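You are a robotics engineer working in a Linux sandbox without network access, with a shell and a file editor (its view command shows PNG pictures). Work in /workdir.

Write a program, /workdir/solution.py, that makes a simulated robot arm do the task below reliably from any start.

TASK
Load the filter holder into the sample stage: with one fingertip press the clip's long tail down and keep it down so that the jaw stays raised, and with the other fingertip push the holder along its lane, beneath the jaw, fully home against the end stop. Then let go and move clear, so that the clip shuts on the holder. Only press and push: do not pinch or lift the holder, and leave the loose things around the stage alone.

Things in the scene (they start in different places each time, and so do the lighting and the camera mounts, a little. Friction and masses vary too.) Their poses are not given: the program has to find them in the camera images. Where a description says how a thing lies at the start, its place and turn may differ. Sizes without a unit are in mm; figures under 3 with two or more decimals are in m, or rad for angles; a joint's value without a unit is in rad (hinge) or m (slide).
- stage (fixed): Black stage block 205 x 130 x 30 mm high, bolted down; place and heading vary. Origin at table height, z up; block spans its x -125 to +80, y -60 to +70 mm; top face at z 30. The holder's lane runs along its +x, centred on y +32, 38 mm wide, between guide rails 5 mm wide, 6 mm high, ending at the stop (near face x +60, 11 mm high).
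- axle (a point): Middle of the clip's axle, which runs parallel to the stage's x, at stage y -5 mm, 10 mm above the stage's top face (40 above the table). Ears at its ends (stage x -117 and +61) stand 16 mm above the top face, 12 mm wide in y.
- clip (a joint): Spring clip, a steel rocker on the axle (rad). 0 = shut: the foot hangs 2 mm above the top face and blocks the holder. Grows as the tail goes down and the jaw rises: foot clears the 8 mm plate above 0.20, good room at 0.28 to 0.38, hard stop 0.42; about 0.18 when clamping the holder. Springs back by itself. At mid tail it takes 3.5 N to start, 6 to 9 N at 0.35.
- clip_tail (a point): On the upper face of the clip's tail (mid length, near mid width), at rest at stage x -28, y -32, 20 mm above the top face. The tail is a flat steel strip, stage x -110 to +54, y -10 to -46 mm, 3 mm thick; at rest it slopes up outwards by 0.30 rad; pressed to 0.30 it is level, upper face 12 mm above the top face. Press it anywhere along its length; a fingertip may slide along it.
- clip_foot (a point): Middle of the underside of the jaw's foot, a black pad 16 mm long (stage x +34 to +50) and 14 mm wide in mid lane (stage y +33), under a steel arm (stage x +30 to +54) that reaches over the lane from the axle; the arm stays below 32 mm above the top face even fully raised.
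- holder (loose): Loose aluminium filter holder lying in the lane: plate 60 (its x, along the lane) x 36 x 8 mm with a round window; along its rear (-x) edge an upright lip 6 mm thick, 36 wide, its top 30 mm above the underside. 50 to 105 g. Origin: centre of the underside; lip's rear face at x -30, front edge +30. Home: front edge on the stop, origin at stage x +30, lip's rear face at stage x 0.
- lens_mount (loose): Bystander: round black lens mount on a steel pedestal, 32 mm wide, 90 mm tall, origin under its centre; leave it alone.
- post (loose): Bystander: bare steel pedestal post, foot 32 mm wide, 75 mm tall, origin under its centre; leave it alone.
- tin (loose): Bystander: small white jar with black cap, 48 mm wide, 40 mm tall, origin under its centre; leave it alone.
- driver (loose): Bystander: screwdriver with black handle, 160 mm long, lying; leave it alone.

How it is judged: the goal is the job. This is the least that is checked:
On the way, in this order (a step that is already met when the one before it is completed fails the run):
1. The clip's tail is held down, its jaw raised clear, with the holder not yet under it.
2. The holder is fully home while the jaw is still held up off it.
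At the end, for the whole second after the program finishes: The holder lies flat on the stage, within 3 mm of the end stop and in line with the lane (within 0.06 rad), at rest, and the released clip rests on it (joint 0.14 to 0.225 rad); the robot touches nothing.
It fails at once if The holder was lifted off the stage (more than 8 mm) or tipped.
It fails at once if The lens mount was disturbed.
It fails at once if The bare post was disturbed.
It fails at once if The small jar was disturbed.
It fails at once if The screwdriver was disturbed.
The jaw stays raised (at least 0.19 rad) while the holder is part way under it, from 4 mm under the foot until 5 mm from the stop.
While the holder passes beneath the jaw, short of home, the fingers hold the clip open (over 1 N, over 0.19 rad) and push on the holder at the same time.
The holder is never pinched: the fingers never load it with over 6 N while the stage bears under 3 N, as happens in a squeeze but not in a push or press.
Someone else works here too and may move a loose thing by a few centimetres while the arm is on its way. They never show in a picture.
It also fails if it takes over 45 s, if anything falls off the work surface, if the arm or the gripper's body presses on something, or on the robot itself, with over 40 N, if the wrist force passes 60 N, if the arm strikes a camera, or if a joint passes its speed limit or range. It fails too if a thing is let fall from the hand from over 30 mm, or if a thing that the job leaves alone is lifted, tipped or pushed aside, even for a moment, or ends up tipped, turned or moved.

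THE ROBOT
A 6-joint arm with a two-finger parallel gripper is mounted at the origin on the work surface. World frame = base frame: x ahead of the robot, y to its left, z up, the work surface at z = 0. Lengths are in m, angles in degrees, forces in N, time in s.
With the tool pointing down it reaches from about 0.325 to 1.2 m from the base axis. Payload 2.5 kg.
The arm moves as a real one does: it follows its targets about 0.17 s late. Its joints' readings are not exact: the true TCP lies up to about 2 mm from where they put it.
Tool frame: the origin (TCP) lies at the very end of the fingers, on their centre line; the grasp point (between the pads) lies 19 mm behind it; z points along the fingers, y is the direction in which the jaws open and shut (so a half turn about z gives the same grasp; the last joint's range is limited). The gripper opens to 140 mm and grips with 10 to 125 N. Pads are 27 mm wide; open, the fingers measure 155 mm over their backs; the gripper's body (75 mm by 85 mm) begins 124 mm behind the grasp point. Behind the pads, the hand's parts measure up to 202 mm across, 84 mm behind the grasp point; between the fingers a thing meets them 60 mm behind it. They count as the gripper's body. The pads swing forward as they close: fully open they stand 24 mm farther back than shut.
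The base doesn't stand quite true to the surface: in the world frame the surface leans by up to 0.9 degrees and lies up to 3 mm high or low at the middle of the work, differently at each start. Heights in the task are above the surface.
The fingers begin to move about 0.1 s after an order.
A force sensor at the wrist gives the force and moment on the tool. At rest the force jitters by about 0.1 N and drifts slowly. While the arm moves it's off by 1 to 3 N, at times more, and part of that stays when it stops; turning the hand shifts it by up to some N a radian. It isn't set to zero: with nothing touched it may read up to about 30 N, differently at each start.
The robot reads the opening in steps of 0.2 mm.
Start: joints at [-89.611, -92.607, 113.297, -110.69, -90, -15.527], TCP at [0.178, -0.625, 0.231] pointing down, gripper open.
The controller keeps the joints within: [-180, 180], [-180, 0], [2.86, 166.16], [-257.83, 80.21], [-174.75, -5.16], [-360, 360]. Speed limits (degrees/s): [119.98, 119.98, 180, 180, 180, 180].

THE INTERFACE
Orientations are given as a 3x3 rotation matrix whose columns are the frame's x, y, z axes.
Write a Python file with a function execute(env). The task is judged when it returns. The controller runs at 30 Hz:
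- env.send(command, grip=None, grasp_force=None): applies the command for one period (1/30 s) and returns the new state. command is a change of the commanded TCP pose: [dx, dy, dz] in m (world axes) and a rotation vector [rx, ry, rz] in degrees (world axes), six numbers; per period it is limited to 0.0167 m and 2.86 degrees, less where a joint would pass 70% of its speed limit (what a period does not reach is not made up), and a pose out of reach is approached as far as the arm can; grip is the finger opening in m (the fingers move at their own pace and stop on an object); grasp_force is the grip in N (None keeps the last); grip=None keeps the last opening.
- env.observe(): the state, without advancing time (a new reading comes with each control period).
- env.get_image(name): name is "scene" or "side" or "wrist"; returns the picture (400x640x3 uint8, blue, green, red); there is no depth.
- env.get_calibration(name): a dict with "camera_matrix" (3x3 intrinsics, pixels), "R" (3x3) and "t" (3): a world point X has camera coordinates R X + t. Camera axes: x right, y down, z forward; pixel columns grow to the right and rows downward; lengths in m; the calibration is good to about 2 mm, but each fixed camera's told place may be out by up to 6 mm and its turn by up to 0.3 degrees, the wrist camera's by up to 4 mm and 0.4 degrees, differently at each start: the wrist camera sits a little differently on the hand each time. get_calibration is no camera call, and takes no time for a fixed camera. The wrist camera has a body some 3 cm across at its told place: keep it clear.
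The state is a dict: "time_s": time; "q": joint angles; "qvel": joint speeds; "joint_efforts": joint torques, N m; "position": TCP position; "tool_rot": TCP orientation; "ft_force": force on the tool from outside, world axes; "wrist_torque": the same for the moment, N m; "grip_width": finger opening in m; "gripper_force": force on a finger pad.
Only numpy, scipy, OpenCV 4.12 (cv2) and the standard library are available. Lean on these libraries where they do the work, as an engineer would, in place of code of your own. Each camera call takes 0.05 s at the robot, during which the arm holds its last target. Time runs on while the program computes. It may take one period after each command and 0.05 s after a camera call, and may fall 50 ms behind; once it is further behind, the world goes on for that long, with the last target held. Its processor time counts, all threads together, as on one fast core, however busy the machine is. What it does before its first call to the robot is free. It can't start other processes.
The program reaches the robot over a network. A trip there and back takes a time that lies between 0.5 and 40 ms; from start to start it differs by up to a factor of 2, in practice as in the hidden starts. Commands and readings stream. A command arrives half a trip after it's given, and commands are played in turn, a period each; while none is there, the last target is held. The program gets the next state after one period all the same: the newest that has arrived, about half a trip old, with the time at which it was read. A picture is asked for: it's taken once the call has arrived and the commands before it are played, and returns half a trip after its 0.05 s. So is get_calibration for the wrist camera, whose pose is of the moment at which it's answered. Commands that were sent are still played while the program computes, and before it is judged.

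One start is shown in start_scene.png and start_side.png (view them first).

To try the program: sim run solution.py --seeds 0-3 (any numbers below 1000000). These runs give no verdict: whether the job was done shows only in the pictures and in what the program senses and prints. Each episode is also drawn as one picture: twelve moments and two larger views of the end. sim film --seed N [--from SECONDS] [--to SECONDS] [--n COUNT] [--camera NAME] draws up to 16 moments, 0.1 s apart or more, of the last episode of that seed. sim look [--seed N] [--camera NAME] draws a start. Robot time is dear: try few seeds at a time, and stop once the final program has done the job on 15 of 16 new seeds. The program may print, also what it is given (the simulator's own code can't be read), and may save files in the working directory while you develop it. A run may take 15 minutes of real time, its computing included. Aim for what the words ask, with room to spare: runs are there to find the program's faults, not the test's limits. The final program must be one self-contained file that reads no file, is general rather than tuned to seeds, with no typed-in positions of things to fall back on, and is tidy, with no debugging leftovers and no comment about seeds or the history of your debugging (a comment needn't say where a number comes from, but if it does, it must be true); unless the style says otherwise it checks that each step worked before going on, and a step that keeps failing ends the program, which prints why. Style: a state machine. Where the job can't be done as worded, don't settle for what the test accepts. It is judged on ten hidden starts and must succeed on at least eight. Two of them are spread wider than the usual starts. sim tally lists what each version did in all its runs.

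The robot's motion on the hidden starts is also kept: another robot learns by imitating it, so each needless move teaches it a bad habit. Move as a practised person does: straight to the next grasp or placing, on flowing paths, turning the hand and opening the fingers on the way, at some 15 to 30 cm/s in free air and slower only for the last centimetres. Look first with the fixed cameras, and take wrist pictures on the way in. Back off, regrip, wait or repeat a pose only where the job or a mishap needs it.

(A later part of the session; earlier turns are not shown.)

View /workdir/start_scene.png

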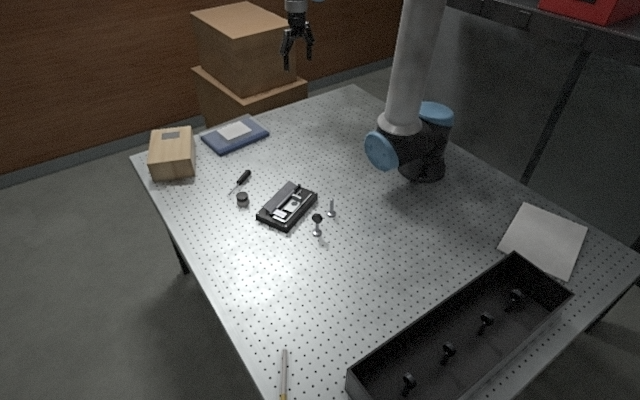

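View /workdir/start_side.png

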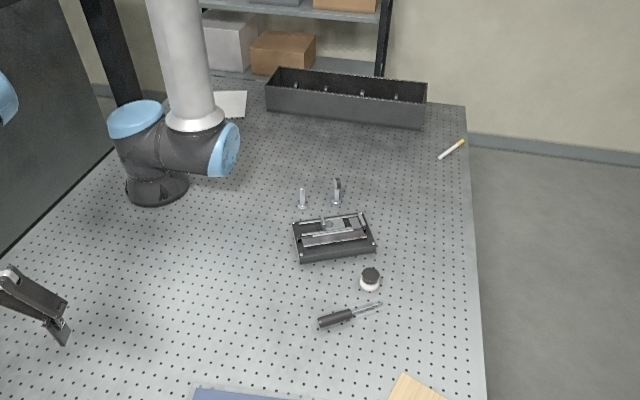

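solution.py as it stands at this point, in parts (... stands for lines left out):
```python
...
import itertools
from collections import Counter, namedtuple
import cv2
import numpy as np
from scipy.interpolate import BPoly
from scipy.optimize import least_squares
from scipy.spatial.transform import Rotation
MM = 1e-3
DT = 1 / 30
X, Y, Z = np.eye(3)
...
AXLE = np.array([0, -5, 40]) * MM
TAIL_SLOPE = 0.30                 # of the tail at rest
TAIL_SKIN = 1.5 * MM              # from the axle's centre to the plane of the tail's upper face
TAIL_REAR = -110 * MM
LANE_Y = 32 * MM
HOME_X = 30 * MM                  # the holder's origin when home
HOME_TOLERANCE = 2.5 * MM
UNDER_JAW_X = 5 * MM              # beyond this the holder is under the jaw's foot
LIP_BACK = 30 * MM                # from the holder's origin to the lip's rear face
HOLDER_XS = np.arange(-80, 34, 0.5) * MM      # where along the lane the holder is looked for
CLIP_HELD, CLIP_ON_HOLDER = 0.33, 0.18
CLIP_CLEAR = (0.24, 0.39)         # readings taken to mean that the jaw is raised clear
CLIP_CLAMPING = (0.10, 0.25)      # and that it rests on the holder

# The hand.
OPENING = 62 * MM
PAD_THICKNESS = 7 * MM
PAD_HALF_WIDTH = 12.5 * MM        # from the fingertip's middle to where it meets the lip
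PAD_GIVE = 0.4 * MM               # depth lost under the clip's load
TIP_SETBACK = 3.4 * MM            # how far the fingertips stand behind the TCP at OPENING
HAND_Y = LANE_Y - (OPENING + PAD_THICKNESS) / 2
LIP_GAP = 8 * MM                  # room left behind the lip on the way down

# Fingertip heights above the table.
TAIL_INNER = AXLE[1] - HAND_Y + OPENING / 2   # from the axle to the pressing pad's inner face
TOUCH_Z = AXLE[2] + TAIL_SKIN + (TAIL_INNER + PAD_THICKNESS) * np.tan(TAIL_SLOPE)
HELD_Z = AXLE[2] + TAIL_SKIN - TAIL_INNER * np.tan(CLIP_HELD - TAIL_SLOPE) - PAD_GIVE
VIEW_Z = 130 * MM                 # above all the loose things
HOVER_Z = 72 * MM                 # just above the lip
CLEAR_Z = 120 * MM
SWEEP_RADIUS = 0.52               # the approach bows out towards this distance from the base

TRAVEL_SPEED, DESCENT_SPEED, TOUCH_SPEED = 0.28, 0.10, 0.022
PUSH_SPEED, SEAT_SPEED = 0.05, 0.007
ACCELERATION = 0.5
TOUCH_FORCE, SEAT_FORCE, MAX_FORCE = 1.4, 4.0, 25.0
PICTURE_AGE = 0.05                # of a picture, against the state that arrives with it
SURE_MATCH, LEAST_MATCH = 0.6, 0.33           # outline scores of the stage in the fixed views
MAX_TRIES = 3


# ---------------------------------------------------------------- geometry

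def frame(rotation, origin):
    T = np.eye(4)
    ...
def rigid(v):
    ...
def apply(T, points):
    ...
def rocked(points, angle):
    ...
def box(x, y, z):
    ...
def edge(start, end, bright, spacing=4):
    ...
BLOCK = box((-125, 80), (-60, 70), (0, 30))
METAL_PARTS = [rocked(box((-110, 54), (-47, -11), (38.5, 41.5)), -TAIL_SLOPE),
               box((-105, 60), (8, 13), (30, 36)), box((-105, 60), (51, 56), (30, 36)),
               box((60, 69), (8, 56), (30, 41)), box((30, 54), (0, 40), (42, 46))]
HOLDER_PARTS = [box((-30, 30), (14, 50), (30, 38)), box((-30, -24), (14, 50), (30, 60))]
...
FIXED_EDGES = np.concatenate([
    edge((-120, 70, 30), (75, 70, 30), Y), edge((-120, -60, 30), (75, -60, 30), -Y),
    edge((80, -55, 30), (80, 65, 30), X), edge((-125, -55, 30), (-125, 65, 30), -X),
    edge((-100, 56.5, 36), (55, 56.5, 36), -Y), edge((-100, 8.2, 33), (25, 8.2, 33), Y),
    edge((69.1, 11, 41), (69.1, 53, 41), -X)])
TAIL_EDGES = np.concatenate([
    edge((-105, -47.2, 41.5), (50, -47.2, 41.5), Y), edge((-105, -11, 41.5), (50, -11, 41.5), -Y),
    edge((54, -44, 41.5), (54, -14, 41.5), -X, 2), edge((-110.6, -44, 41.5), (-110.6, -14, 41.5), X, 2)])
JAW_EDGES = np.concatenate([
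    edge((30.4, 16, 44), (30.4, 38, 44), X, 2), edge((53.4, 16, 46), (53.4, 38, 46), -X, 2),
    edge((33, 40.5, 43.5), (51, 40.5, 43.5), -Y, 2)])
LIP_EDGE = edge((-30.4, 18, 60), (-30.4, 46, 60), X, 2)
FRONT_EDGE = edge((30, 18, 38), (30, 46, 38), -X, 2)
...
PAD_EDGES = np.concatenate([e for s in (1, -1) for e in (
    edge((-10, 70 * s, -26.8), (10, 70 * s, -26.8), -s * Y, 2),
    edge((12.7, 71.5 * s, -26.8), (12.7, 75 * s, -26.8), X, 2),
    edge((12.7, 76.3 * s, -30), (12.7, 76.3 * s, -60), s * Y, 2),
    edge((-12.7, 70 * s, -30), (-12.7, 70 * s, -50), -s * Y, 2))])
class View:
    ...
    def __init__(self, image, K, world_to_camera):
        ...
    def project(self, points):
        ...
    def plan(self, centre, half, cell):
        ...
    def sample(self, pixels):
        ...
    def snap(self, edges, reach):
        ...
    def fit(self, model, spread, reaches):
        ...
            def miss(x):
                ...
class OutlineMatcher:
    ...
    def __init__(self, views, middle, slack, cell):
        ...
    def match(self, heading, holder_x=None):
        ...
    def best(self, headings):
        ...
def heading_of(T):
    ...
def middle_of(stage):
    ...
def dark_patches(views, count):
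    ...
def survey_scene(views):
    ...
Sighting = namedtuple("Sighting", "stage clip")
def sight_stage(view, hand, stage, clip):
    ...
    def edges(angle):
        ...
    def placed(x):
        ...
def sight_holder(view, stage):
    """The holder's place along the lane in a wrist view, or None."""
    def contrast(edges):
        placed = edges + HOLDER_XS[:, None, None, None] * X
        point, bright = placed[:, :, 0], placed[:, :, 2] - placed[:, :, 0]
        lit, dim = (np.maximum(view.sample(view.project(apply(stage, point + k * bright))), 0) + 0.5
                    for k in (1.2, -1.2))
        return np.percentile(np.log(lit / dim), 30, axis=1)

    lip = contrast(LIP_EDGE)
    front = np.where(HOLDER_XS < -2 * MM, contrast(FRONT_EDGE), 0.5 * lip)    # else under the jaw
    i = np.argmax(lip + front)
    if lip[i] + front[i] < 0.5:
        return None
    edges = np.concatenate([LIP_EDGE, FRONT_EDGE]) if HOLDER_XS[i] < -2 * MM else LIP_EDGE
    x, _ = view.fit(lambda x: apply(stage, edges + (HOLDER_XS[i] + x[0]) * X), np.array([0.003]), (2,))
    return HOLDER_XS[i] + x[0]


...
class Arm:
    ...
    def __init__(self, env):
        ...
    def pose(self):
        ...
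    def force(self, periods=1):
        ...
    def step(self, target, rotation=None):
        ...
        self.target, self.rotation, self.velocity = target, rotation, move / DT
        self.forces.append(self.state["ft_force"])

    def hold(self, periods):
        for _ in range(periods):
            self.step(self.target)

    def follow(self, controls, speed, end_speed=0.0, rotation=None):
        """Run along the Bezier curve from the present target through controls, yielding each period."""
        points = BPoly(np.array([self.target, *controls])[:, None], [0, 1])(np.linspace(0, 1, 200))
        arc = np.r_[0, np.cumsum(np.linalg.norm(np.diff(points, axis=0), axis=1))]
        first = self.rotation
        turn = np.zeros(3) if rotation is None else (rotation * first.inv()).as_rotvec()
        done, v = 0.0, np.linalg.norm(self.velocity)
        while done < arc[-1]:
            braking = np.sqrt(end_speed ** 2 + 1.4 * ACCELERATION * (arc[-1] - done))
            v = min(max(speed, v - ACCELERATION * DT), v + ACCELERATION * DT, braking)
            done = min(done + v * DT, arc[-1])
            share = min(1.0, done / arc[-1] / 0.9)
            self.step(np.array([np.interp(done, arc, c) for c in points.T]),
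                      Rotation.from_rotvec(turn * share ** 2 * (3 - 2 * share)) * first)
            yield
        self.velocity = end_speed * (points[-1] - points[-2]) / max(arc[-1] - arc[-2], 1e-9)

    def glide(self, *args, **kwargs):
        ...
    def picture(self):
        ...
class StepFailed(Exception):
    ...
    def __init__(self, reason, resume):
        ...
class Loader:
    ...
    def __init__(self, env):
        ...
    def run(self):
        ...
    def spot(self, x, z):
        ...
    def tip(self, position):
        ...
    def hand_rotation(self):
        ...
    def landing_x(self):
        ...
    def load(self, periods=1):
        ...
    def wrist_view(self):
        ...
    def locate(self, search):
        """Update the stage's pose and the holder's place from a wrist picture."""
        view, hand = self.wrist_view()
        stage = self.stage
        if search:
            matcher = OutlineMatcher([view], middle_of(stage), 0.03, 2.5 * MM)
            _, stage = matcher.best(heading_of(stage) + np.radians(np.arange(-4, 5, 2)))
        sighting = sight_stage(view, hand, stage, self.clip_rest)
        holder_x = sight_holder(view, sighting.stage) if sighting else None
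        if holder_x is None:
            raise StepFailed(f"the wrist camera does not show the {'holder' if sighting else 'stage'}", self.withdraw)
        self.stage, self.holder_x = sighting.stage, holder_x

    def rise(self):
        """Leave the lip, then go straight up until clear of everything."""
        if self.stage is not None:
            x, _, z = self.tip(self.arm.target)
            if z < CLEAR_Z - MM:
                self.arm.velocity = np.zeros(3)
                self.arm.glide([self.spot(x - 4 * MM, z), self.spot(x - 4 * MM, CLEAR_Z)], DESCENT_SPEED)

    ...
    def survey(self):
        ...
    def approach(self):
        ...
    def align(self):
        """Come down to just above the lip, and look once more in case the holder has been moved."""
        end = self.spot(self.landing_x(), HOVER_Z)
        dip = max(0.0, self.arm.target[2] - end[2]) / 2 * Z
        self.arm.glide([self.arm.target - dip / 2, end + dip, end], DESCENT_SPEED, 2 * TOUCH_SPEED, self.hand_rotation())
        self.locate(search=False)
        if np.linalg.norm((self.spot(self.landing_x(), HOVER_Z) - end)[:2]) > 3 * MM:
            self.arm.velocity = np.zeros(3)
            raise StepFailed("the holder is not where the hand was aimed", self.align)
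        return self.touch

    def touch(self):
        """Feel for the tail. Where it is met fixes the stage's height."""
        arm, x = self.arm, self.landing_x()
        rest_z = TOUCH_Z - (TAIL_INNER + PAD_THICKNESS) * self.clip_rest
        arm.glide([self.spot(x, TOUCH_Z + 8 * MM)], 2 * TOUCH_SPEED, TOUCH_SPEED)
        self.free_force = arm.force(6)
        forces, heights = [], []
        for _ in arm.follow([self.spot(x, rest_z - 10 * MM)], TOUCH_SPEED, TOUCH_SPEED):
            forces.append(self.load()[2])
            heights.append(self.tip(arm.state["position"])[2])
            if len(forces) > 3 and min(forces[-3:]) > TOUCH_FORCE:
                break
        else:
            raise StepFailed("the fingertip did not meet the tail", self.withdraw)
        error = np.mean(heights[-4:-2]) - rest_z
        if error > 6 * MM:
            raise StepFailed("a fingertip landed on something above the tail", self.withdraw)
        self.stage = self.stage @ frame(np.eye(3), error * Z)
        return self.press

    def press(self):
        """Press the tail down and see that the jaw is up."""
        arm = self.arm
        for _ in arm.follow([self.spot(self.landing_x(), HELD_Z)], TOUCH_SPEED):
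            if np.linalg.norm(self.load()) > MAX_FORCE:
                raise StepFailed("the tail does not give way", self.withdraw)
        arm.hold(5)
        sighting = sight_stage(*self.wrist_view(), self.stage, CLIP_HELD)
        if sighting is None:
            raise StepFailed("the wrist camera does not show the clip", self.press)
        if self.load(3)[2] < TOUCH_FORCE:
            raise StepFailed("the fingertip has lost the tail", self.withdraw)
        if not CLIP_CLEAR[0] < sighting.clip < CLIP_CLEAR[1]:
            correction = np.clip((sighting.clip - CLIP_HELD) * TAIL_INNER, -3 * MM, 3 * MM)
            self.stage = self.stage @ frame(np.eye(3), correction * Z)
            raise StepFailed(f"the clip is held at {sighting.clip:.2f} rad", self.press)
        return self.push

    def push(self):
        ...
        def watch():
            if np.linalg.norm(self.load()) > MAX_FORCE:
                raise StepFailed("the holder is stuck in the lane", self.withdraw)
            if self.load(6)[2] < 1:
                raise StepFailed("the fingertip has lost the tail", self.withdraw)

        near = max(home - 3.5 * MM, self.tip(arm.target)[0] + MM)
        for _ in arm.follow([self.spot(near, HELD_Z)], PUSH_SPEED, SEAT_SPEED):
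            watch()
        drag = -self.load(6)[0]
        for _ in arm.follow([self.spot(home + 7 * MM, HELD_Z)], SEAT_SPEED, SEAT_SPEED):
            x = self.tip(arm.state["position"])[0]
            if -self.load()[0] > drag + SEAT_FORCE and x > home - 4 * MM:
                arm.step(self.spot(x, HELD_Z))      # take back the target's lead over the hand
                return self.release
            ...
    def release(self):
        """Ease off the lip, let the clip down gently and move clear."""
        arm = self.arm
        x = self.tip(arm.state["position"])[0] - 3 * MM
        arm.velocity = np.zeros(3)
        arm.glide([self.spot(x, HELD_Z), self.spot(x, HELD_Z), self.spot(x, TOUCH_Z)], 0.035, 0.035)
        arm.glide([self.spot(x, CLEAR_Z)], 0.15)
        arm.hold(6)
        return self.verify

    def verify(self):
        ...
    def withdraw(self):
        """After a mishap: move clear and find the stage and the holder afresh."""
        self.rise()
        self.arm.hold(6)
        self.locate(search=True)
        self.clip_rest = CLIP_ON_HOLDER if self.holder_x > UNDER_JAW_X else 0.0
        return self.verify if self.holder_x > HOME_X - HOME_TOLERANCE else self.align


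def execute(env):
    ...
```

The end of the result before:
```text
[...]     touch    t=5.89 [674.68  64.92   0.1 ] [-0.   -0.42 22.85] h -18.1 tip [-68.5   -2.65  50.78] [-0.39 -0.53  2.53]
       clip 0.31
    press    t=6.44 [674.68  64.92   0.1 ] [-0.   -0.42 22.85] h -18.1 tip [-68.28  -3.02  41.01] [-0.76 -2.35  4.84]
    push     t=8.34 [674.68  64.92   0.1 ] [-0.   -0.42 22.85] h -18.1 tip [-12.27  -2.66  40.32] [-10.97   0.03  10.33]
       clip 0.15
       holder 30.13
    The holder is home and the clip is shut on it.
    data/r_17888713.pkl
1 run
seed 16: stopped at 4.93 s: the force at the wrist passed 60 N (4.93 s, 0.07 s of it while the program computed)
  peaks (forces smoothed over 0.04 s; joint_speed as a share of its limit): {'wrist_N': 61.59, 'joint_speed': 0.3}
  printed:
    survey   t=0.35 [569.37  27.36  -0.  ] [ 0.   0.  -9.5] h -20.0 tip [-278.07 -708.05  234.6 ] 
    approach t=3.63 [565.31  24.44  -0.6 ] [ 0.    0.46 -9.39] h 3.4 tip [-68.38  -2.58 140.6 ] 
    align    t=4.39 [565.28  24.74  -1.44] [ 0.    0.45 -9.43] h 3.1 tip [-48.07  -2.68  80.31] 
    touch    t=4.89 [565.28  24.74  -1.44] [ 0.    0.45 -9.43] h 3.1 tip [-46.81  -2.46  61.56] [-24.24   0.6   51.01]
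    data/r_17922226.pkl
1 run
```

```bash
cd /workdir; python - <<'E'
s=open('solution.py').read()
def R(a,b):
    global s
    assert s.count(a)==1,a
    s=s.replace(a,b)
R('''    def follow(self,''','''    def halt(self):
        """Stop where the hand is, taking back the target's lead over it."""
        self.step(np.array(self.state["position"]))
        self.velocity = np.zeros(3)

    def follow(self,''')
R("DESCENT_SPEED, 2 * TOUCH_SPEED,","DESCENT_SPEED, TOUCH_SPEED,")
R("HOVER_Z = 72 * MM ","HOVER_Z = 70 * MM ")
a=s.index("        arm.glide([self.spot(x, TOUCH_Z + 8");b=s.index("        self.stage = self.stage @ frame(np.eye(3), error")
s=s[:a]+'''        heights = []
        for _ in arm.follow([self.spot(x, rest_z - 10 * MM)], TOUCH_SPEED, TOUCH_SPEED):
            heights.append(self.tip(arm.state["position"])[2])
            self.free_force = np.median(arm.forces[-12:-3], axis=0)
            pressure = (arm.forces[-3:] - self.free_force)[:, 2]
            if pressure[-1] > HARD_FORCE or (len(heights) > 3 and pressure.min() > TOUCH_FORCE):
                break
        else:
            raise StepFailed("the fingertip did not meet the tail", self.withdraw)
        if pressure[-1] > HARD_FORCE or heights[-3] > rest_z + 6 * MM:
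            raise StepFailed("a fingertip landed on something other than the tail", self.withdraw)
        error = np.mean(heights[-4:-2]) - rest_z
'''+s[b:]
R("TOUCH_FORCE, SEAT_FORCE, MAX_FORCE = 1.4, 4.0, 25.0","TOUCH_FORCE, SEAT_FORCE, HARD_FORCE, MAX_FORCE = 1.4, 4.0, 9.0, 22.0")
R('''            x, _, z = self.tip(self.arm.target)
            if z < CLEAR_Z - MM:
                self.arm.velocity = np.zeros(3)
''','''            x, _, z = self.tip(self.arm.state["position"])
            if z < CLEAR_Z - 10 * MM:
                self.arm.halt()
''')
R('''                arm.step(self.spot(x, HELD_Z))      # take back the target's lead over the hand
''','''                arm.halt()
''')
R('''        x = self.tip(arm.state["position"])[0] - 3 * MM
        arm.velocity = np.zeros(3)
''','''        x = self.tip(arm.target)[0] - 3 * MM
''')
R('''            self.arm.velocity = np.zeros(3)
            raise StepFailed("the holder is not''','''            raise StepFailed("the holder is not''')
open('solution.py','w').write(s)
E
(cat solution.py dev/tail.py dev/hook2.py; echo MODE=1) > dev/fault.py; sim run dev/fault.py --seeds 16 | grep -v drawn
```

```text
seed 16: stopped at 5.18 s: the force at the wrist passed 60 N (5.18 s, 0.07 s of it while the program computed)
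  peaks (forces smoothed over 0.04 s; joint_speed as a share of its limit): {'wrist_N': 60.36, 'joint_speed': 0.3}
  printed:
    survey   t=0.35 [569.37  27.36  -0.  ] [ 0.   0.  -9.5] h -20.0 tip [-278.07 -708.05  234.6 ] 
    approach t=3.63 [565.31  24.44  -0.6 ] [ 0.    0.46 -9.39] h 3.4 tip [-68.38  -2.58 140.6 ] 
    align    t=4.46 [565.35  24.67  -0.82] [ 0.    0.31 -9.43] h 3.3 tip [-47.6   -2.66  75.25] 
    touch    t=5.06 [565.35  24.67  -0.82] [ 0.    0.31 -9.43] h 3.3 tip [-46.86  -2.64  61.63] [-8.65  0.54 21.61]
    touch failed: a fingertip landed on something other than the tail
    withdraw t=5.12 [565.35  24.67  -0.82] [ 0.    0.31 -9.43] h 3.3 tip [-46.35  -2.53  60.96] [-26.91   0.7   55.76]
    data/r_17984621.pkl
1 run
```

```bash
cd /workdir; python - <<'E'
s=open('solution.py').read()
def R(a,b):
    global s
    assert s.count(a)==1,a
    s=s.replace(a,b)
R('''        """Stop where the hand is, taking back the target's lead over it."""
        self.step(np.array(self.state["position"]))
''','''        """Stop short: put the target, which runs ahead of the hand, just behind it."""
        lead = self.target - self.state["position"]
        self.step(self.state["position"] - np.clip(lead, -3 * MM, 3 * MM))
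''')
R("TOUCH_SPEED = 0.28, 0.10, 0.022\nPUSH_SPEED, SEAT_SPEED = 0.05, 0.007","TOUCH_SPEED = 0.28, 0.12, 0.013\nPRESS_SPEED, PUSH_SPEED, SEAT_SPEED = 0.03, 0.05, 0.007")
R("HELD_Z)], TOUCH_SPEED):","HELD_Z)], PRESS_SPEED):")
R("4.0, 9.0, 22.0","4.0, 7.5, 22.0")
R("HOVER_Z = 70 * MM ","HOVER_Z = 68 * MM ")
R("arm.hold(5)","arm.hold(6)")
R("self.tip(arm.target)[0] - 3 * MM","self.tip(arm.state[\"position\"])[0] - 3.5 * MM")
R("0.035, 0.035)","PRESS_SPEED, PRESS_SPEED)")
R('''            x, _, z = self.tip(self.arm.state["position"])
            if z < CLEAR_Z - 10 * MM:
                self.arm.halt()
''','''            if self.tip(self.arm.state["position"])[2] < CLEAR_Z - 10 * MM:
                self.arm.halt()
                x, _, z = self.tip(self.arm.target)
''')
open('solution.py','w').write(s)
E
(cat solution.py dev/tail.py dev/hook2.py; echo MODE=1) > dev/fault.py; sim run dev/fault.py --seeds 16 | grep -v drawn
```

```text
seed 16: ran (13.45 s, 0.07 s of it while the program computed)
  peaks (forces smoothed over 0.04 s; joint_speed as a share of its limit): {'wrist_N': 33.83, 'joint_speed': 0.3}
  printed:
    survey   t=0.35 [569.37  27.36  -0.  ] [ 0.   0.  -9.5] h -20.0 tip [-278.07 -708.05  234.6 ] 
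    approach t=3.60 [565.15  24.38  -0.7 ] [ 0.   0.4 -9.4] h 3.4 tip [-68.2   -3.49 142.24] 
    align    t=4.36 [565.24  24.7   -0.96] [ 0.    0.44 -9.38] h 3.2 tip [-47.91  -2.72  73.44] 
    touch    t=5.06 [565.24  24.7   -0.96] [ 0.    0.44 -9.38] h 3.2 tip [-47.07  -2.72  61.85] [-6.    0.31 14.1 ]
    touch failed: a fingertip landed on something other than the tail
    withdraw t=6.08 [565.28  24.69  -0.95] [-0.    0.38 -9.39] h -18.5 tip [-50.77  -2.51 119.6 ] [-0.1   0.51  0.11]
    align    t=6.86 [565.39  24.75  -0.43] [ 0.    0.31 -9.36] h -18.4 tip [-68.53  -2.54  72.25] [-0.05 -0.59 -1.03]
    touch    t=8.16 [565.4   24.75   1.43] [ 0.    0.31 -9.36] h -18.4 tip [-68.87  -2.62  51.5 ] [-0.97 -1.38  2.76]
       clip 0.273
    press    t=8.75 [565.4   24.75   1.43] [ 0.    0.31 -9.36] h -18.4 tip [-68.6   -2.83  40.85] [-0.5  -3.7   4.88]
    push     t=10.68 [565.4   24.75   1.43] [ 0.    0.31 -9.36] h -18.4 tip [-12.38  -2.5   40.11] [-13.48  -0.66  12.34]
       clip 0.156
       holder 30.11
    The holder is home and the clip is shut on it.
    data/r_18070572.pkl
1 run
```

```bash
cd /workdir; python - <<'E'
s=open('solution.py').read()
def R(a,b):
    global s
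    assert s.count(a)==1,a
    s=s.replace(a,b)
R('''        if self.stage is not None:
            if self.tip(self.arm.state["position"])[2] < CLEAR_Z - 10 * MM:
                self.arm.halt()
                x, _, z = self.tip(self.arm.target)
                self.arm.glide([self.spot(x - 4 * MM, z), self.spot(x - 4 * MM, CLEAR_Z)], DESCENT_SPEED)
''','''        if self.stage is not None and self.tip(self.arm.state["position"])[2] < CLEAR_Z - 10 * MM:
            self.arm.halt()
            x, _, z = self.tip(self.arm.target)
            self.arm.glide([self.spot(x - 4 * MM, z), self.spot(x - 4 * MM, CLEAR_Z)], DESCENT_SPEED)
''')
R('''            raise StepFailed(f"the wrist camera does not show the {'holder' if sighting else 'stage'}", self.withdraw)''','''            missing = "holder" if sighting else "stage"
            raise StepFailed(f"the wrist camera does not show the {missing}", self.withdraw)''')
R("HOLDER_XS = np.arange(-80, 34, 0.5) * MM      # where along the lane the holder is looked for\n","HOLDER_XS = np.arange(-80, 34, 0.5) * MM      # where along the lane the holder is looked for\nFRONT_HIDDEN_X = -2 * MM          # beyond this the jaw's arm hides the holder's front edge\n")
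R("contrast(FRONT_EDGE), 0.5 * lip)    # else under the jaw","contrast(FRONT_EDGE), 0.5 * lip)")
s=s.replace("< -2 * MM","< FRONT_HIDDEN_X")
R("PICTURE_AGE = 0.05                # of a picture, against the state that arrives with it","PICTURE_AGE = 0.05                # s by which a picture is older than the state read after it")
open('solution.py','w').write(s)
E
sed -n '1,65p;305,600p' solution.py; sim run solution.py --seeds 100-107
```

```text
"""Load the filter holder into the sample stage.

The hand points down with its jaws across the lane. One fingertip lands on the clip's tail, the
other in the lane behind the holder. One stroke along the lane then slides the first along the
depressed tail while the second pushes the holder home.

States: survey -> approach -> align -> touch -> press -> push -> release -> verify,
and withdraw after a mishap.
Lengths are in m and angles in rad, except that shapes are written in mm.
"""
import itertools
from collections import Counter, namedtuple

import cv2
import numpy as np
from scipy.interpolate import BPoly
from scipy.optimize import least_squares
from scipy.spatial.transform import Rotation

MM = 1e-3
DT = 1 / 30
X, Y, Z = np.eye(3)

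# The stage, in its own frame.
AXLE = np.array([0, -5, 40]) * MM
TAIL_SLOPE = 0.30                 # of the tail at rest
TAIL_SKIN = 1.5 * MM              # from the axle's centre to the plane of the tail's upper face
TAIL_REAR = -110 * MM
LANE_Y = 32 * MM
HOME_X = 30 * MM                  # the holder's origin when home
HOME_TOLERANCE = 2.5 * MM
UNDER_JAW_X = 5 * MM              # beyond this the holder is under the jaw's foot
LIP_BACK = 30 * MM                # from the holder's origin to the lip's rear face
HOLDER_XS = np.arange(-80, 34, 0.5) * MM      # where along the lane the holder is looked for
FRONT_HIDDEN_X = -2 * MM          # beyond this the jaw's arm hides the holder's front edge
CLIP_HELD, CLIP_ON_HOLDER = 0.33, 0.18
CLIP_CLEAR = (0.24, 0.39)         # readings taken to mean that the jaw is raised clear
CLIP_CLAMPING = (0.10, 0.25)      # and that it rests on the holder

# The hand.
OPENING = 62 * MM
PAD_THICKNESS = 7 * MM
PAD_HALF_WIDTH = 12.5 * MM        # from the fingertip's middle to where it meets the lip
PAD_GIVE = 0.4 * MM               # depth lost under the clip's load
TIP_SETBACK = 3.4 * MM            # how far the fingertips stand behind the TCP at OPENING
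HAND_Y = LANE_Y - (OPENING + PAD_THICKNESS) / 2
LIP_GAP = 8 * MM                  # room left behind the lip on the way down

# Fingertip heights above the table.
TAIL_INNER = AXLE[1] - HAND_Y + OPENING / 2   # from the axle to the pressing pad's inner face
TOUCH_Z = AXLE[2] + TAIL_SKIN + (TAIL_INNER + PAD_THICKNESS) * np.tan(TAIL_SLOPE)
HELD_Z = AXLE[2] + TAIL_SKIN - TAIL_INNER * np.tan(CLIP_HELD - TAIL_SLOPE) - PAD_GIVE
VIEW_Z = 130 * MM                 # above all the loose things
HOVER_Z = 68 * MM                 # just above the lip
CLEAR_Z = 120 * MM
SWEEP_RADIUS = 0.52               # the approach bows out towards this distance from the base

TRAVEL_SPEED, DESCENT_SPEED, TOUCH_SPEED = 0.28, 0.12, 0.013
PRESS_SPEED, PUSH_SPEED, SEAT_SPEED = 0.03, 0.05, 0.007
ACCELERATION = 0.5
TOUCH_FORCE, SEAT_FORCE, HARD_FORCE, MAX_FORCE = 1.4, 4.0, 7.5, 22.0
PICTURE_AGE = 0.05                # s by which a picture is older than the state read after it
SURE_MATCH, LEAST_MATCH = 0.6, 0.33           # outline scores of the stage in the fixed views
MAX_TRIES = 3


class Arm:
    """Streams smooth paths to the robot and keeps track of what it has been told."""

    def __init__(self, env):
        self.env = env
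        self.state = env.observe()
        self.target = np.array(self.state["position"])
        self.rotation = Rotation.from_matrix(self.state["tool_rot"])
        self.velocity = np.zeros(3)
        self.forces = [self.state["ft_force"]]

    def pose(self):
        return frame(self.state["tool_rot"], self.state["position"])

    def force(self, periods=1):
        return np.mean(self.forces[-periods:], axis=0)

    def step(self, target, rotation=None):
        rotation = self.rotation if rotation is None else rotation
        move, turn = target - self.target, (rotation * self.rotation.inv()).as_rotvec(degrees=True)
        self.state = self.env.send(np.r_[move, turn], grip=OPENING)
        self.target, self.rotation, self.velocity = target, rotation, move / DT
        self.forces.append(self.state["ft_force"])

    def hold(self, periods):
        for _ in range(periods):
            self.step(self.target)

    def halt(self):
        """Stop short: put the target, which runs ahead of the hand, just behind it."""
        lead = self.target - self.state["position"]
        self.step(self.state["position"] - np.clip(lead, -3 * MM, 3 * MM))
        self.velocity = np.zeros(3)

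    def follow(self, controls, speed, end_speed=0.0, rotation=None):
        """Run along the Bezier curve from the present target through controls, yielding each period."""
        points = BPoly(np.array([self.target, *controls])[:, None], [0, 1])(np.linspace(0, 1, 200))
        arc = np.r_[0, np.cumsum(np.linalg.norm(np.diff(points, axis=0), axis=1))]
        first = self.rotation
        turn = np.zeros(3) if rotation is None else (rotation * first.inv()).as_rotvec()
        done, v = 0.0, np.linalg.norm(self.velocity)
        while done < arc[-1]:
            braking = np.sqrt(end_speed ** 2 + 1.4 * ACCELERATION * (arc[-1] - done))
            v = min(max(speed, v - ACCELERATION * DT), v + ACCELERATION * DT, braking)
            done = min(done + v * DT, arc[-1])
            share = min(1.0, done / arc[-1] / 0.9)
            self.step(np.array([np.interp(done, arc, c) for c in points.T]),
                      Rotation.from_rotvec(turn * share ** 2 * (3 - 2 * share)) * first)
            yield
        self.velocity = end_speed * (points[-1] - points[-2]) / max(arc[-1] - arc[-2], 1e-9)

    def glide(self, *args, **kwargs):
        for _ in self.follow(*args, **kwargs):
            pass

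    def picture(self):
        """A wrist picture and the hand's pose when it was taken."""
        before = self.state
        image = self.env.get_image("wrist")
        after = self.state = self.env.observe()
        share = max(0.0, 1 - PICTURE_AGE / max(after["time_s"] - before["time_s"], 1e-3))
        position = before["position"] + share * (after["position"] - before["position"])
        return image, frame((after if share > 0.5 else before)["tool_rot"], position)


# ---------------------------------------------------------------- the task

class StepFailed(Exception):
    """A state did not do its job. resume is the state to try again from."""

    def __init__(self, reason, resume):
        super().__init__(reason)
        self.resume = resume


class Loader:
    """The state machine. Each state is a method that returns the next state."""

    def __init__(self, env):
        self.env, self.arm = env, Arm(env)
        self.K = self.mount = None        # wrist camera: intrinsics and tool-to-camera transform
        self.stage = self.holder_x = None
        self.clip_rest = 0.0              # the clip's angle when nothing presses on it
        self.free_force = None            # the force reading with nothing touched

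    def run(self):
        failures, state = Counter(), self.survey
        while state:
            try:
                state = state()
            except StepFailed as failure:
                name = state.__name__
                failures[name] += 1
                print(f"{name} failed: {failure}")
                if failures[name] == MAX_TRIES:
                    print(f"Stopping: {name} failed {MAX_TRIES} times.")
                    self.rise()
                    return
                state = failure.resume
        print("The holder is home and the clip is shut on it.")

    # -- helpers

    def spot(self, x, z):
        """The TCP position that puts the fingertips at this place along the lane and height."""
        return apply(self.stage, np.array([x, HAND_Y, z - TIP_SETBACK]))

    def tip(self, position):
        """The inverse of spot: the fingertips' middle in the stage's frame."""
        return apply(np.linalg.inv(self.stage), position) + TIP_SETBACK * Z

    def hand_rotation(self):
        """Pointing down, jaws across the lane, the camera towards the stop."""
        return Rotation.from_euler("xz", [np.pi, heading_of(self.stage)])

    def landing_x(self):
        """Behind the lip, with less room there if the tail's end is near."""
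        lip = self.holder_x - LIP_BACK
        return lip - np.clip(lip - TAIL_REAR - 10 * MM, LIP_GAP / 2, LIP_GAP) - PAD_HALF_WIDTH

    def load(self, periods=1):
        """The contact force on the hand, in the stage's axes."""
        return (self.arm.force(periods) - self.free_force) @ self.stage[:3, :3]

    def wrist_view(self):
        image, hand = self.arm.picture()
        return View(image, self.K, self.mount @ np.linalg.inv(hand)), hand

    def locate(self, search):
        """Update the stage's pose and the holder's place from a wrist picture."""
        view, hand = self.wrist_view()
        stage = self.stage
        if search:
            matcher = OutlineMatcher([view], middle_of(stage), 0.03, 2.5 * MM)
            _, stage = matcher.best(heading_of(stage) + np.radians(np.arange(-4, 5, 2)))
        sighting = sight_stage(view, hand, stage, self.clip_rest)
        holder_x = sight_holder(view, sighting.stage) if sighting else None
        if holder_x is None:
            missing = "holder" if sighting else "stage"
            raise StepFailed(f"the wrist camera does not show the {missing}", self.withdraw)
        self.stage, self.holder_x = sighting.stage, holder_x

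    def rise(self):
        """Leave the lip, then go straight up until clear of everything."""
        if self.stage is not None and self.tip(self.arm.state["position"])[2] < CLEAR_Z - 10 * MM:
            self.arm.halt()
            x, _, z = self.tip(self.arm.target)
            self.arm.glide([self.spot(x - 4 * MM, z), self.spot(x - 4 * MM, CLEAR_Z)], DESCENT_SPEED)

    # -- states

    def survey(self):
        """Find the stage with the fixed cameras; correct the wrist camera's mount by the fingertips."""
        views = []
        for name in ("scene", "side"):
            camera = self.env.get_calibration(name)
            views.append(View(self.env.get_image(name), camera["camera_matrix"], frame(camera["R"], camera["t"])))
        found = survey_scene(views)
        if found is None:
            raise StepFailed("the fixed cameras do not show the stage", self.survey)

        camera = self.env.get_calibration("wrist")
        image, hand = self.arm.picture()
        self.K, told = camera["camera_matrix"], frame(camera["R"], camera["t"]) @ hand
        shift, agreement = View(image, self.K, told).fit(lambda x: PAD_EDGES + x, np.full(3, 4 * MM), (10, 5, 2))
        self.mount = told @ frame(np.eye(3), shift) if agreement > 0.6 else told
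        self.stage, self.holder_x = found
        return self.approach

    def approach(self):
        """Sweep over the loose things and curve down towards the lane, looking on the way."""
        start, end = self.arm.target, self.spot(self.landing_x(), VIEW_Z)
        above = np.r_[end[:2], max(start[2], end[2] + 0.05)]
        midway = (start + above) / 2
        midway[:2] *= max(1.0, SWEEP_RADIUS / np.linalg.norm(midway[:2]))
        self.arm.glide([midway, above, end], TRAVEL_SPEED, DESCENT_SPEED, self.hand_rotation())
        self.locate(search=True)
        return self.align

    def align(self):
        """Come down to just above the lip, and look once more in case the holder has been moved."""
        end = self.spot(self.landing_x(), HOVER_Z)
        dip = max(0.0, self.arm.target[2] - end[2]) / 2 * Z
        self.arm.glide([self.arm.target - dip / 2, end + dip, end], DESCENT_SPEED, TOUCH_SPEED, self.hand_rotation())
        self.locate(search=False)
        if np.linalg.norm((self.spot(self.landing_x(), HOVER_Z) - end)[:2]) > 3 * MM:
            raise StepFailed("the holder is not where the hand was aimed", self.align)
        return self.touch

    def touch(self):
        """Feel for the tail. Where it is met fixes the stage's height."""
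        arm, x = self.arm, self.landing_x()
        rest_z = TOUCH_Z - (TAIL_INNER + PAD_THICKNESS) * self.clip_rest
        heights = []
        for _ in arm.follow([self.spot(x, rest_z - 10 * MM)], TOUCH_SPEED, TOUCH_SPEED):
            heights.append(self.tip(arm.state["position"])[2])
            self.free_force = np.median(arm.forces[-12:-3], axis=0)
            pressure = (arm.forces[-3:] - self.free_force)[:, 2]
            if pressure[-1] > HARD_FORCE or (len(heights) > 3 and pressure.min() > TOUCH_FORCE):
                break
        else:
            raise StepFailed("the fingertip did not meet the tail", self.withdraw)
        if pressure[-1] > HARD_FORCE or heights[-3] > rest_z + 6 * MM:
            raise StepFailed("a fingertip landed on something other than the tail", self.withdraw)
        error = np.mean(heights[-4:-2]) - rest_z
        self.stage = self.stage @ frame(np.eye(3), error * Z)
        return self.press

    def press(self):
        """Press the tail down and see that the jaw is up."""
        arm = self.arm
        for _ in arm.follow([self.spot(self.landing_x(), HELD_Z)], PRESS_SPEED):
            if np.linalg.norm(self.load()) > MAX_FORCE:
                raise StepFailed("the tail does not give way", self.withdraw)
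        arm.hold(6)
        sighting = sight_stage(*self.wrist_view(), self.stage, CLIP_HELD)
        if sighting is None:
            raise StepFailed("the wrist camera does not show the clip", self.press)
        if self.load(3)[2] < TOUCH_FORCE:
            raise StepFailed("the fingertip has lost the tail", self.withdraw)
        if not CLIP_CLEAR[0] < sighting.clip < CLIP_CLEAR[1]:
            correction = np.clip((sighting.clip - CLIP_HELD) * TAIL_INNER, -3 * MM, 3 * MM)
            self.stage = self.stage @ frame(np.eye(3), correction * Z)
            raise StepFailed(f"the clip is held at {sighting.clip:.2f} rad", self.press)
        return self.push

    def push(self):
        """Slide along the tail, pushing the holder, until the stop is felt."""
        arm, home = self.arm, HOME_X - LIP_BACK - PAD_HALF_WIDTH

        def watch():
            if np.linalg.norm(self.load()) > MAX_FORCE:
                raise StepFailed("the holder is stuck in the lane", self.withdraw)
            if self.load(6)[2] < 1:
                raise StepFailed("the fingertip has lost the tail", self.withdraw)

        near = max(home - 3.5 * MM, self.tip(arm.target)[0] + MM)
        for _ in arm.follow([self.spot(near, HELD_Z)], PUSH_SPEED, SEAT_SPEED):
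            watch()
        drag = -self.load(6)[0]
        for _ in arm.follow([self.spot(home + 7 * MM, HELD_Z)], SEAT_SPEED, SEAT_SPEED):
            x = self.tip(arm.state["position"])[0]
            if -self.load()[0] > drag + SEAT_FORCE and x > home - 4 * MM:
                arm.halt()
                return self.release
            watch()
        raise StepFailed("the stop was not felt", self.withdraw)

    def release(self):
        """Ease off the lip, let the clip down gently and move clear."""
        arm = self.arm
        x = self.tip(arm.state["position"])[0] - 3.5 * MM
        arm.glide([self.spot(x, HELD_Z), self.spot(x, HELD_Z), self.spot(x, TOUCH_Z)], PRESS_SPEED, PRESS_SPEED)
        arm.glide([self.spot(x, CLEAR_Z)], 0.15)
        arm.hold(6)
        return self.verify

    def verify(self):
        """See that the holder is home with the clip resting on it."""
        view, hand = self.wrist_view()
        sighting = sight_stage(view, hand, self.stage, CLIP_ON_HOLDER)
        holder_x = sight_holder(view, sighting.stage) if sighting else None
        if holder_x is None:
            raise StepFailed("the wrist camera does not show the holder", self.verify)
        if holder_x < HOME_X - HOME_TOLERANCE:
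            raise StepFailed(f"the holder is {(HOME_X - holder_x) / MM:.1f} mm short of home", self.withdraw)
        if not CLIP_CLAMPING[0] < sighting.clip < CLIP_CLAMPING[1]:
            raise StepFailed(f"the clip stands at {sighting.clip:.2f} rad", self.verify)
        return None

    def withdraw(self):
        """After a mishap: move clear and find the stage and the holder afresh."""
        self.rise()
        self.arm.hold(6)
        self.locate(search=True)
        self.clip_rest = CLIP_ON_HOLDER if self.holder_x > UNDER_JAW_X else 0.0
        return self.verify if self.holder_x > HOME_X - HOME_TOLERANCE else self.align


def execute(env):
    Loader(env).run()
seed 100: ran (10.48 s)
  peaks (forces smoothed over 0.04 s; joint_speed as a share of its limit): {'wrist_N': 18.88, 'joint_speed': 0.28}
  printed:
    The holder is home and the clip is shut on it.
seed 101: ran (11.05 s)
  peaks (forces smoothed over 0.04 s; joint_speed as a share of its limit): {'wrist_N': 19.02, 'joint_speed': 0.28}
  printed:
    The holder is home and the clip is shut on it.
seed 102: ran (11.42 s, 0.17 s of it while the program computed)
  peaks (forces smoothed over 0.04 s; joint_speed as a share of its limit): {'wrist_N': 16.77, 'joint_speed': 0.31}
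  printed:
    The holder is home and the clip is shut on it.
seed 103: ran (9.75 s, 0.07 s of it while the program computed)
  peaks (forces smoothed over 0.04 s; joint_speed as a share of its limit): {'wrist_N': 17.36, 'joint_speed': 0.35}
  printed:
    The holder is home and the clip is shut on it.
seed 104: ran (11.29 s)
  peaks (forces smoothed over 0.04 s; joint_speed as a share of its limit): {'wrist_N': 15.38, 'joint_speed': 0.3}
  printed:
    The holder is home and the clip is shut on it.
seed 105: ran (11.13 s)
  peaks (forces smoothed over 0.04 s; joint_speed as a share of its limit): {'wrist_N': 20.59, 'joint_speed': 0.31}
  printed:
    The holder is home and the clip is shut on it.
seed 106: ran (10.42 s)
  peaks (forces smoothed over 0.04 s; joint_speed as a share of its limit): {'wrist_N': 18.86, 'joint_speed': 0.28}
  printed:
    The holder is home and the clip is shut on it.
seed 107: ran (10.21 s)
  peaks (forces smoothed over 0.04 s; joint_speed as a share of its limit): {'wrist_N': 19.77, 'joint_speed': 0.29}
  printed:
    The holder is home and the clip is shut on it.
seed 100 drawn, picture: /workdir/pics/film_41_100.png
seed 101 drawn, picture: /workdir/pics/film_41_101.png
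seed 102 drawn, picture: /workdir/pics/film_41_102.png
seed 103 drawn, picture: /workdir/pics/film_41_103.png
seed 104 drawn, picture: /workdir/pics/film_41_104.png
seed 105 drawn, picture: /workdir/pics/film_41_105.png
seed 106 drawn, picture: /workdir/pics/film_41_106.png
seed 107 drawn, picture: /workdir/pics/film_41_107.png
8 run
```

```bash
cd /workdir; python - <<'E'
s=open('solution.py').read()
a='''    def pose(self):
        return frame(self.state["tool_rot"], self.state["position"])

'''
assert a in s and '.pose(' not in s
open('solution.py','w').write(s.replace(a,''))
E
sim run solution.py --seeds 108-115 | grep -v drawn; python - <<'E'
import cv2,glob,numpy as np
I=[]
for s in range(100,116):
    im=cv2.imread(sorted(glob.glob('/workdir/pics/film_*_%d.png'%s))[-1])[675:,:600]
    c=cv2.resize(im[90:300,190:410],None,fx=2.1,fy=2.1,interpolation=cv2.INTER_CUBIC);cv2.putText(c,str(s),(5,25),0,.8,(0,255,255),2);I.append(c)
cv2.imwrite('/workdir/pics/z.png',np.vstack([np.hstack(I[i:i+4]) for i in range(0,16,4)]))
E
sim tally; sim film --seed 110 --from 4.2 --to 9.5 --n 12 --camera wrist
```

View /workdir/pics/z.png

```text
seed 108: ran (10.99 s, 0.16 s of it while the program computed)
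  peaks (forces smoothed over 0.04 s; joint_speed as a share of its limit): {'wrist_N': 19.49, 'joint_speed': 0.3}
  printed:
    The holder is home and the clip is shut on it.
seed 109: ran (10.59 s)
  peaks (forces smoothed over 0.04 s; joint_speed as a share of its limit): {'wrist_N': 16.29, 'joint_speed': 0.3}
  printed:
    The holder is home and the clip is shut on it.
seed 110: ran (10.73 s)
  peaks (forces smoothed over 0.04 s; joint_speed as a share of its limit): {'wrist_N': 18.71, 'joint_speed': 0.28}
  printed:
    The holder is home and the clip is shut on it.
seed 111: ran (9.57 s)
  peaks (forces smoothed over 0.04 s; joint_speed as a share of its limit): {'wrist_N': 17.07, 'joint_speed': 0.27}
  printed:
    The holder is home and the clip is shut on it.
seed 112: ran (11.32 s)
  peaks (forces smoothed over 0.04 s; joint_speed as a share of its limit): {'wrist_N': 18.86, 'joint_speed': 0.32}
  printed:
    The holder is home and the clip is shut on it.
seed 113: ran (10.27 s)
  peaks (forces smoothed over 0.04 s; joint_speed as a share of its limit): {'wrist_N': 17.41, 'joint_speed': 0.27}
  printed:
    The holder is home and the clip is shut on it.
seed 114: ran (9.92 s)
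  peaks (forces smoothed over 0.04 s; joint_speed as a share of its limit): {'wrist_N': 22.88, 'joint_speed': 0.29}
  printed:
    The holder is home and the clip is shut on it.
seed 115: ran (10.71 s)
  peaks (forces smoothed over 0.04 s; joint_speed as a share of its limit): {'wrist_N': 17.68, 'joint_speed': 0.26}
  printed:
    The holder is home and the clip is shut on it.
8 run
version 1, dev/grab.py: 1 runs, on seeds 0; peak wrist force 0 N, highest fall 0 mm, largest shift of a thing to be left alone 0 mm
version 2, dev/grab.py: 12 runs, on seeds 1-11,14; peak wrist force 0 N, highest fall 0 mm, largest shift of a thing to be left alone 0 mm
version 3, dev/hover.py: 4 runs, on seeds 0-3; peak wrist force 1 N, highest fall 0 mm, largest shift of a thing to be left alone 0 mm
version 4, dev/rec.py: 2 runs, on seeds 0-1; peak wrist force 26 N, highest fall 0 mm, largest shift of a thing to be left alone 0 mm
version 5, dev/probe.py: 2 runs, on seeds 2-3; peak wrist force 33 N, highest fall 0 mm, largest shift of a thing to be left alone 0 mm
version 6, dev/rec.py: 8 runs, on seeds 12-19; peak wrist force 22 N, highest fall 0 mm, largest shift of a thing to be left alone 0 mm
version 7, dev/fault.py: 1 runs, on seeds 14; peak wrist force 18 N, highest fall 0 mm, largest shift of a thing to be left alone 0 mm
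version 8, dev/fault.py: 1 runs, on seeds 16; peak wrist force 62 N, highest fall 0 mm, largest shift of a thing to be left alone 0 mm
version 9, dev/fault.py: 1 runs, on seeds 16; peak wrist force 60 N, highest fall 0 mm, largest shift of a thing to be left alone 0 mm
version 10, dev/fault.py: 1 runs, on seeds 16; peak wrist force 34 N, highest fall 0 mm, largest shift of a thing to be left alone 0 mm
version 11, solution.py: 8 runs, on seeds 100-107; peak wrist force 21 N, highest fall 0 mm, largest shift of a thing to be left alone 0 mm
version 12, solution.py as it stands: 8 runs, on seeds 108-115; peak wrist force 23 N, highest fall 0 mm, largest shift of a thing to be left alone 0 mm
picture: /workdir/pics/part_0_110.png
```

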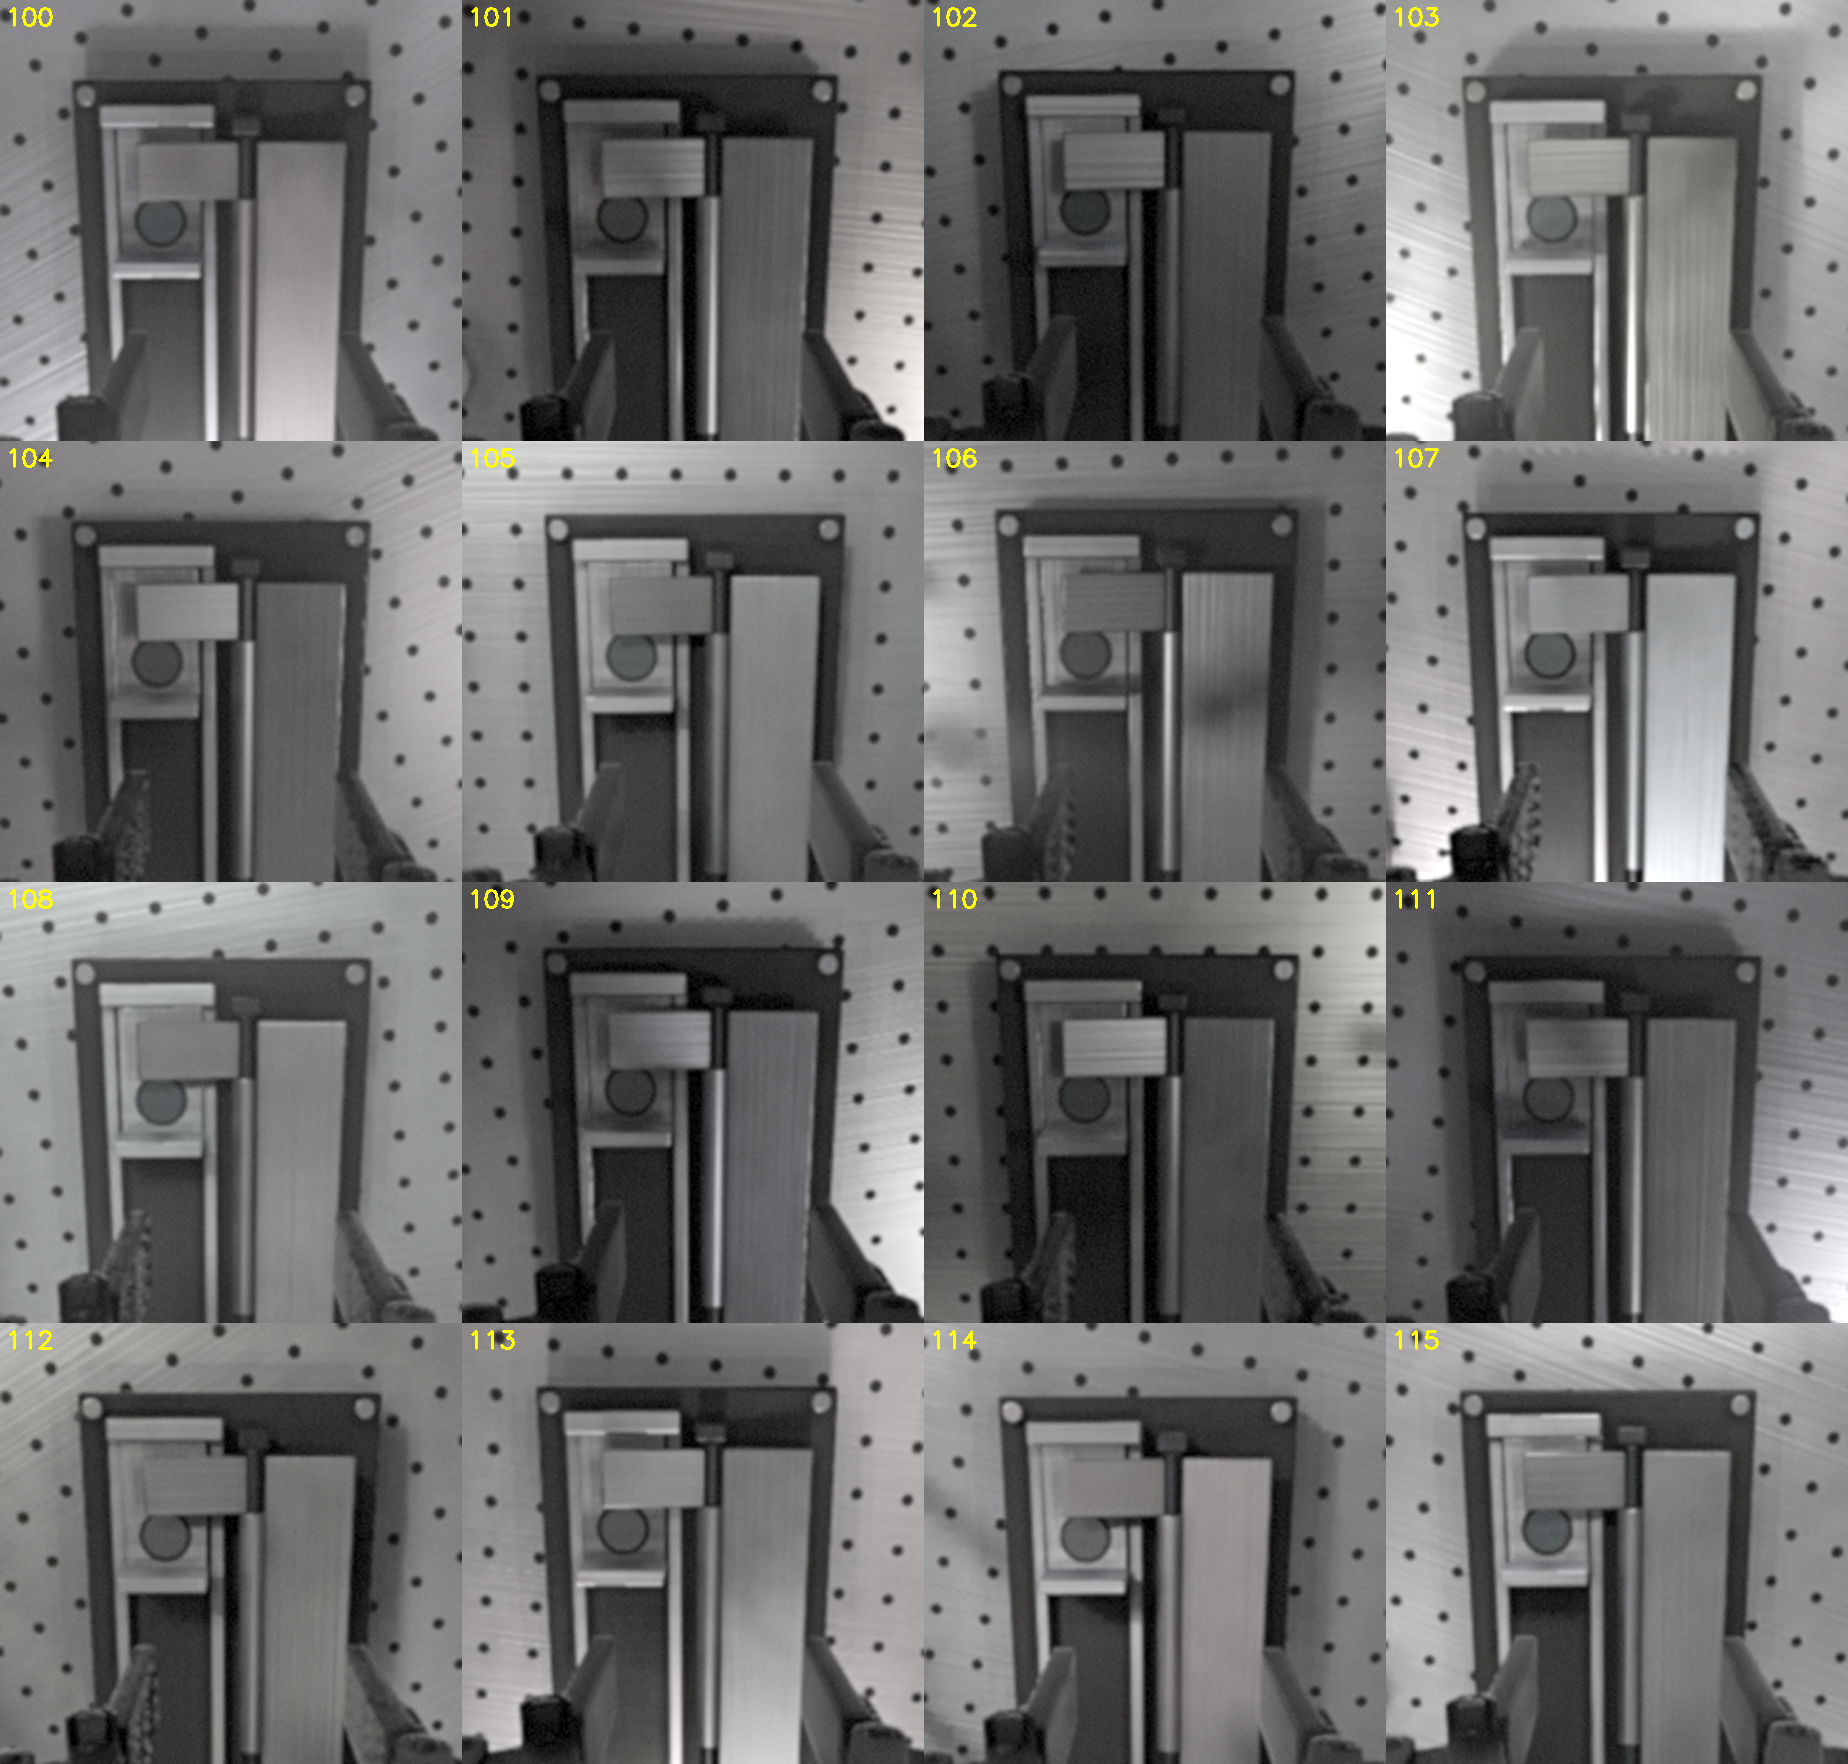

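View /workdir/pics/part_0_110.png

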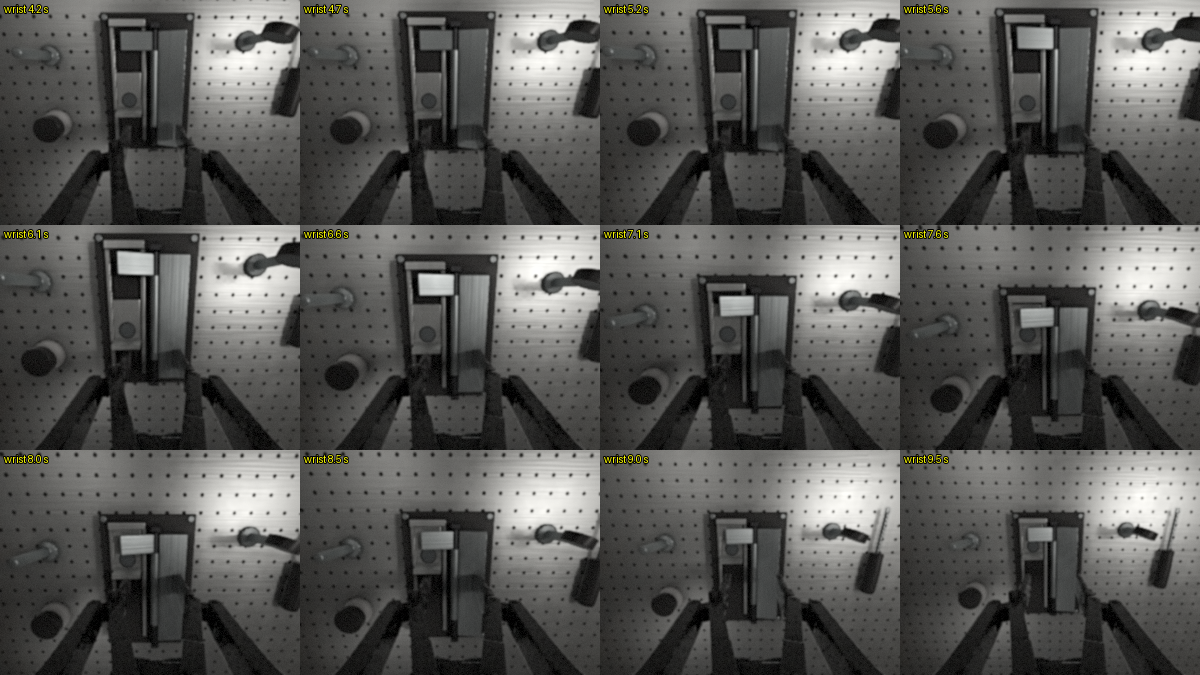

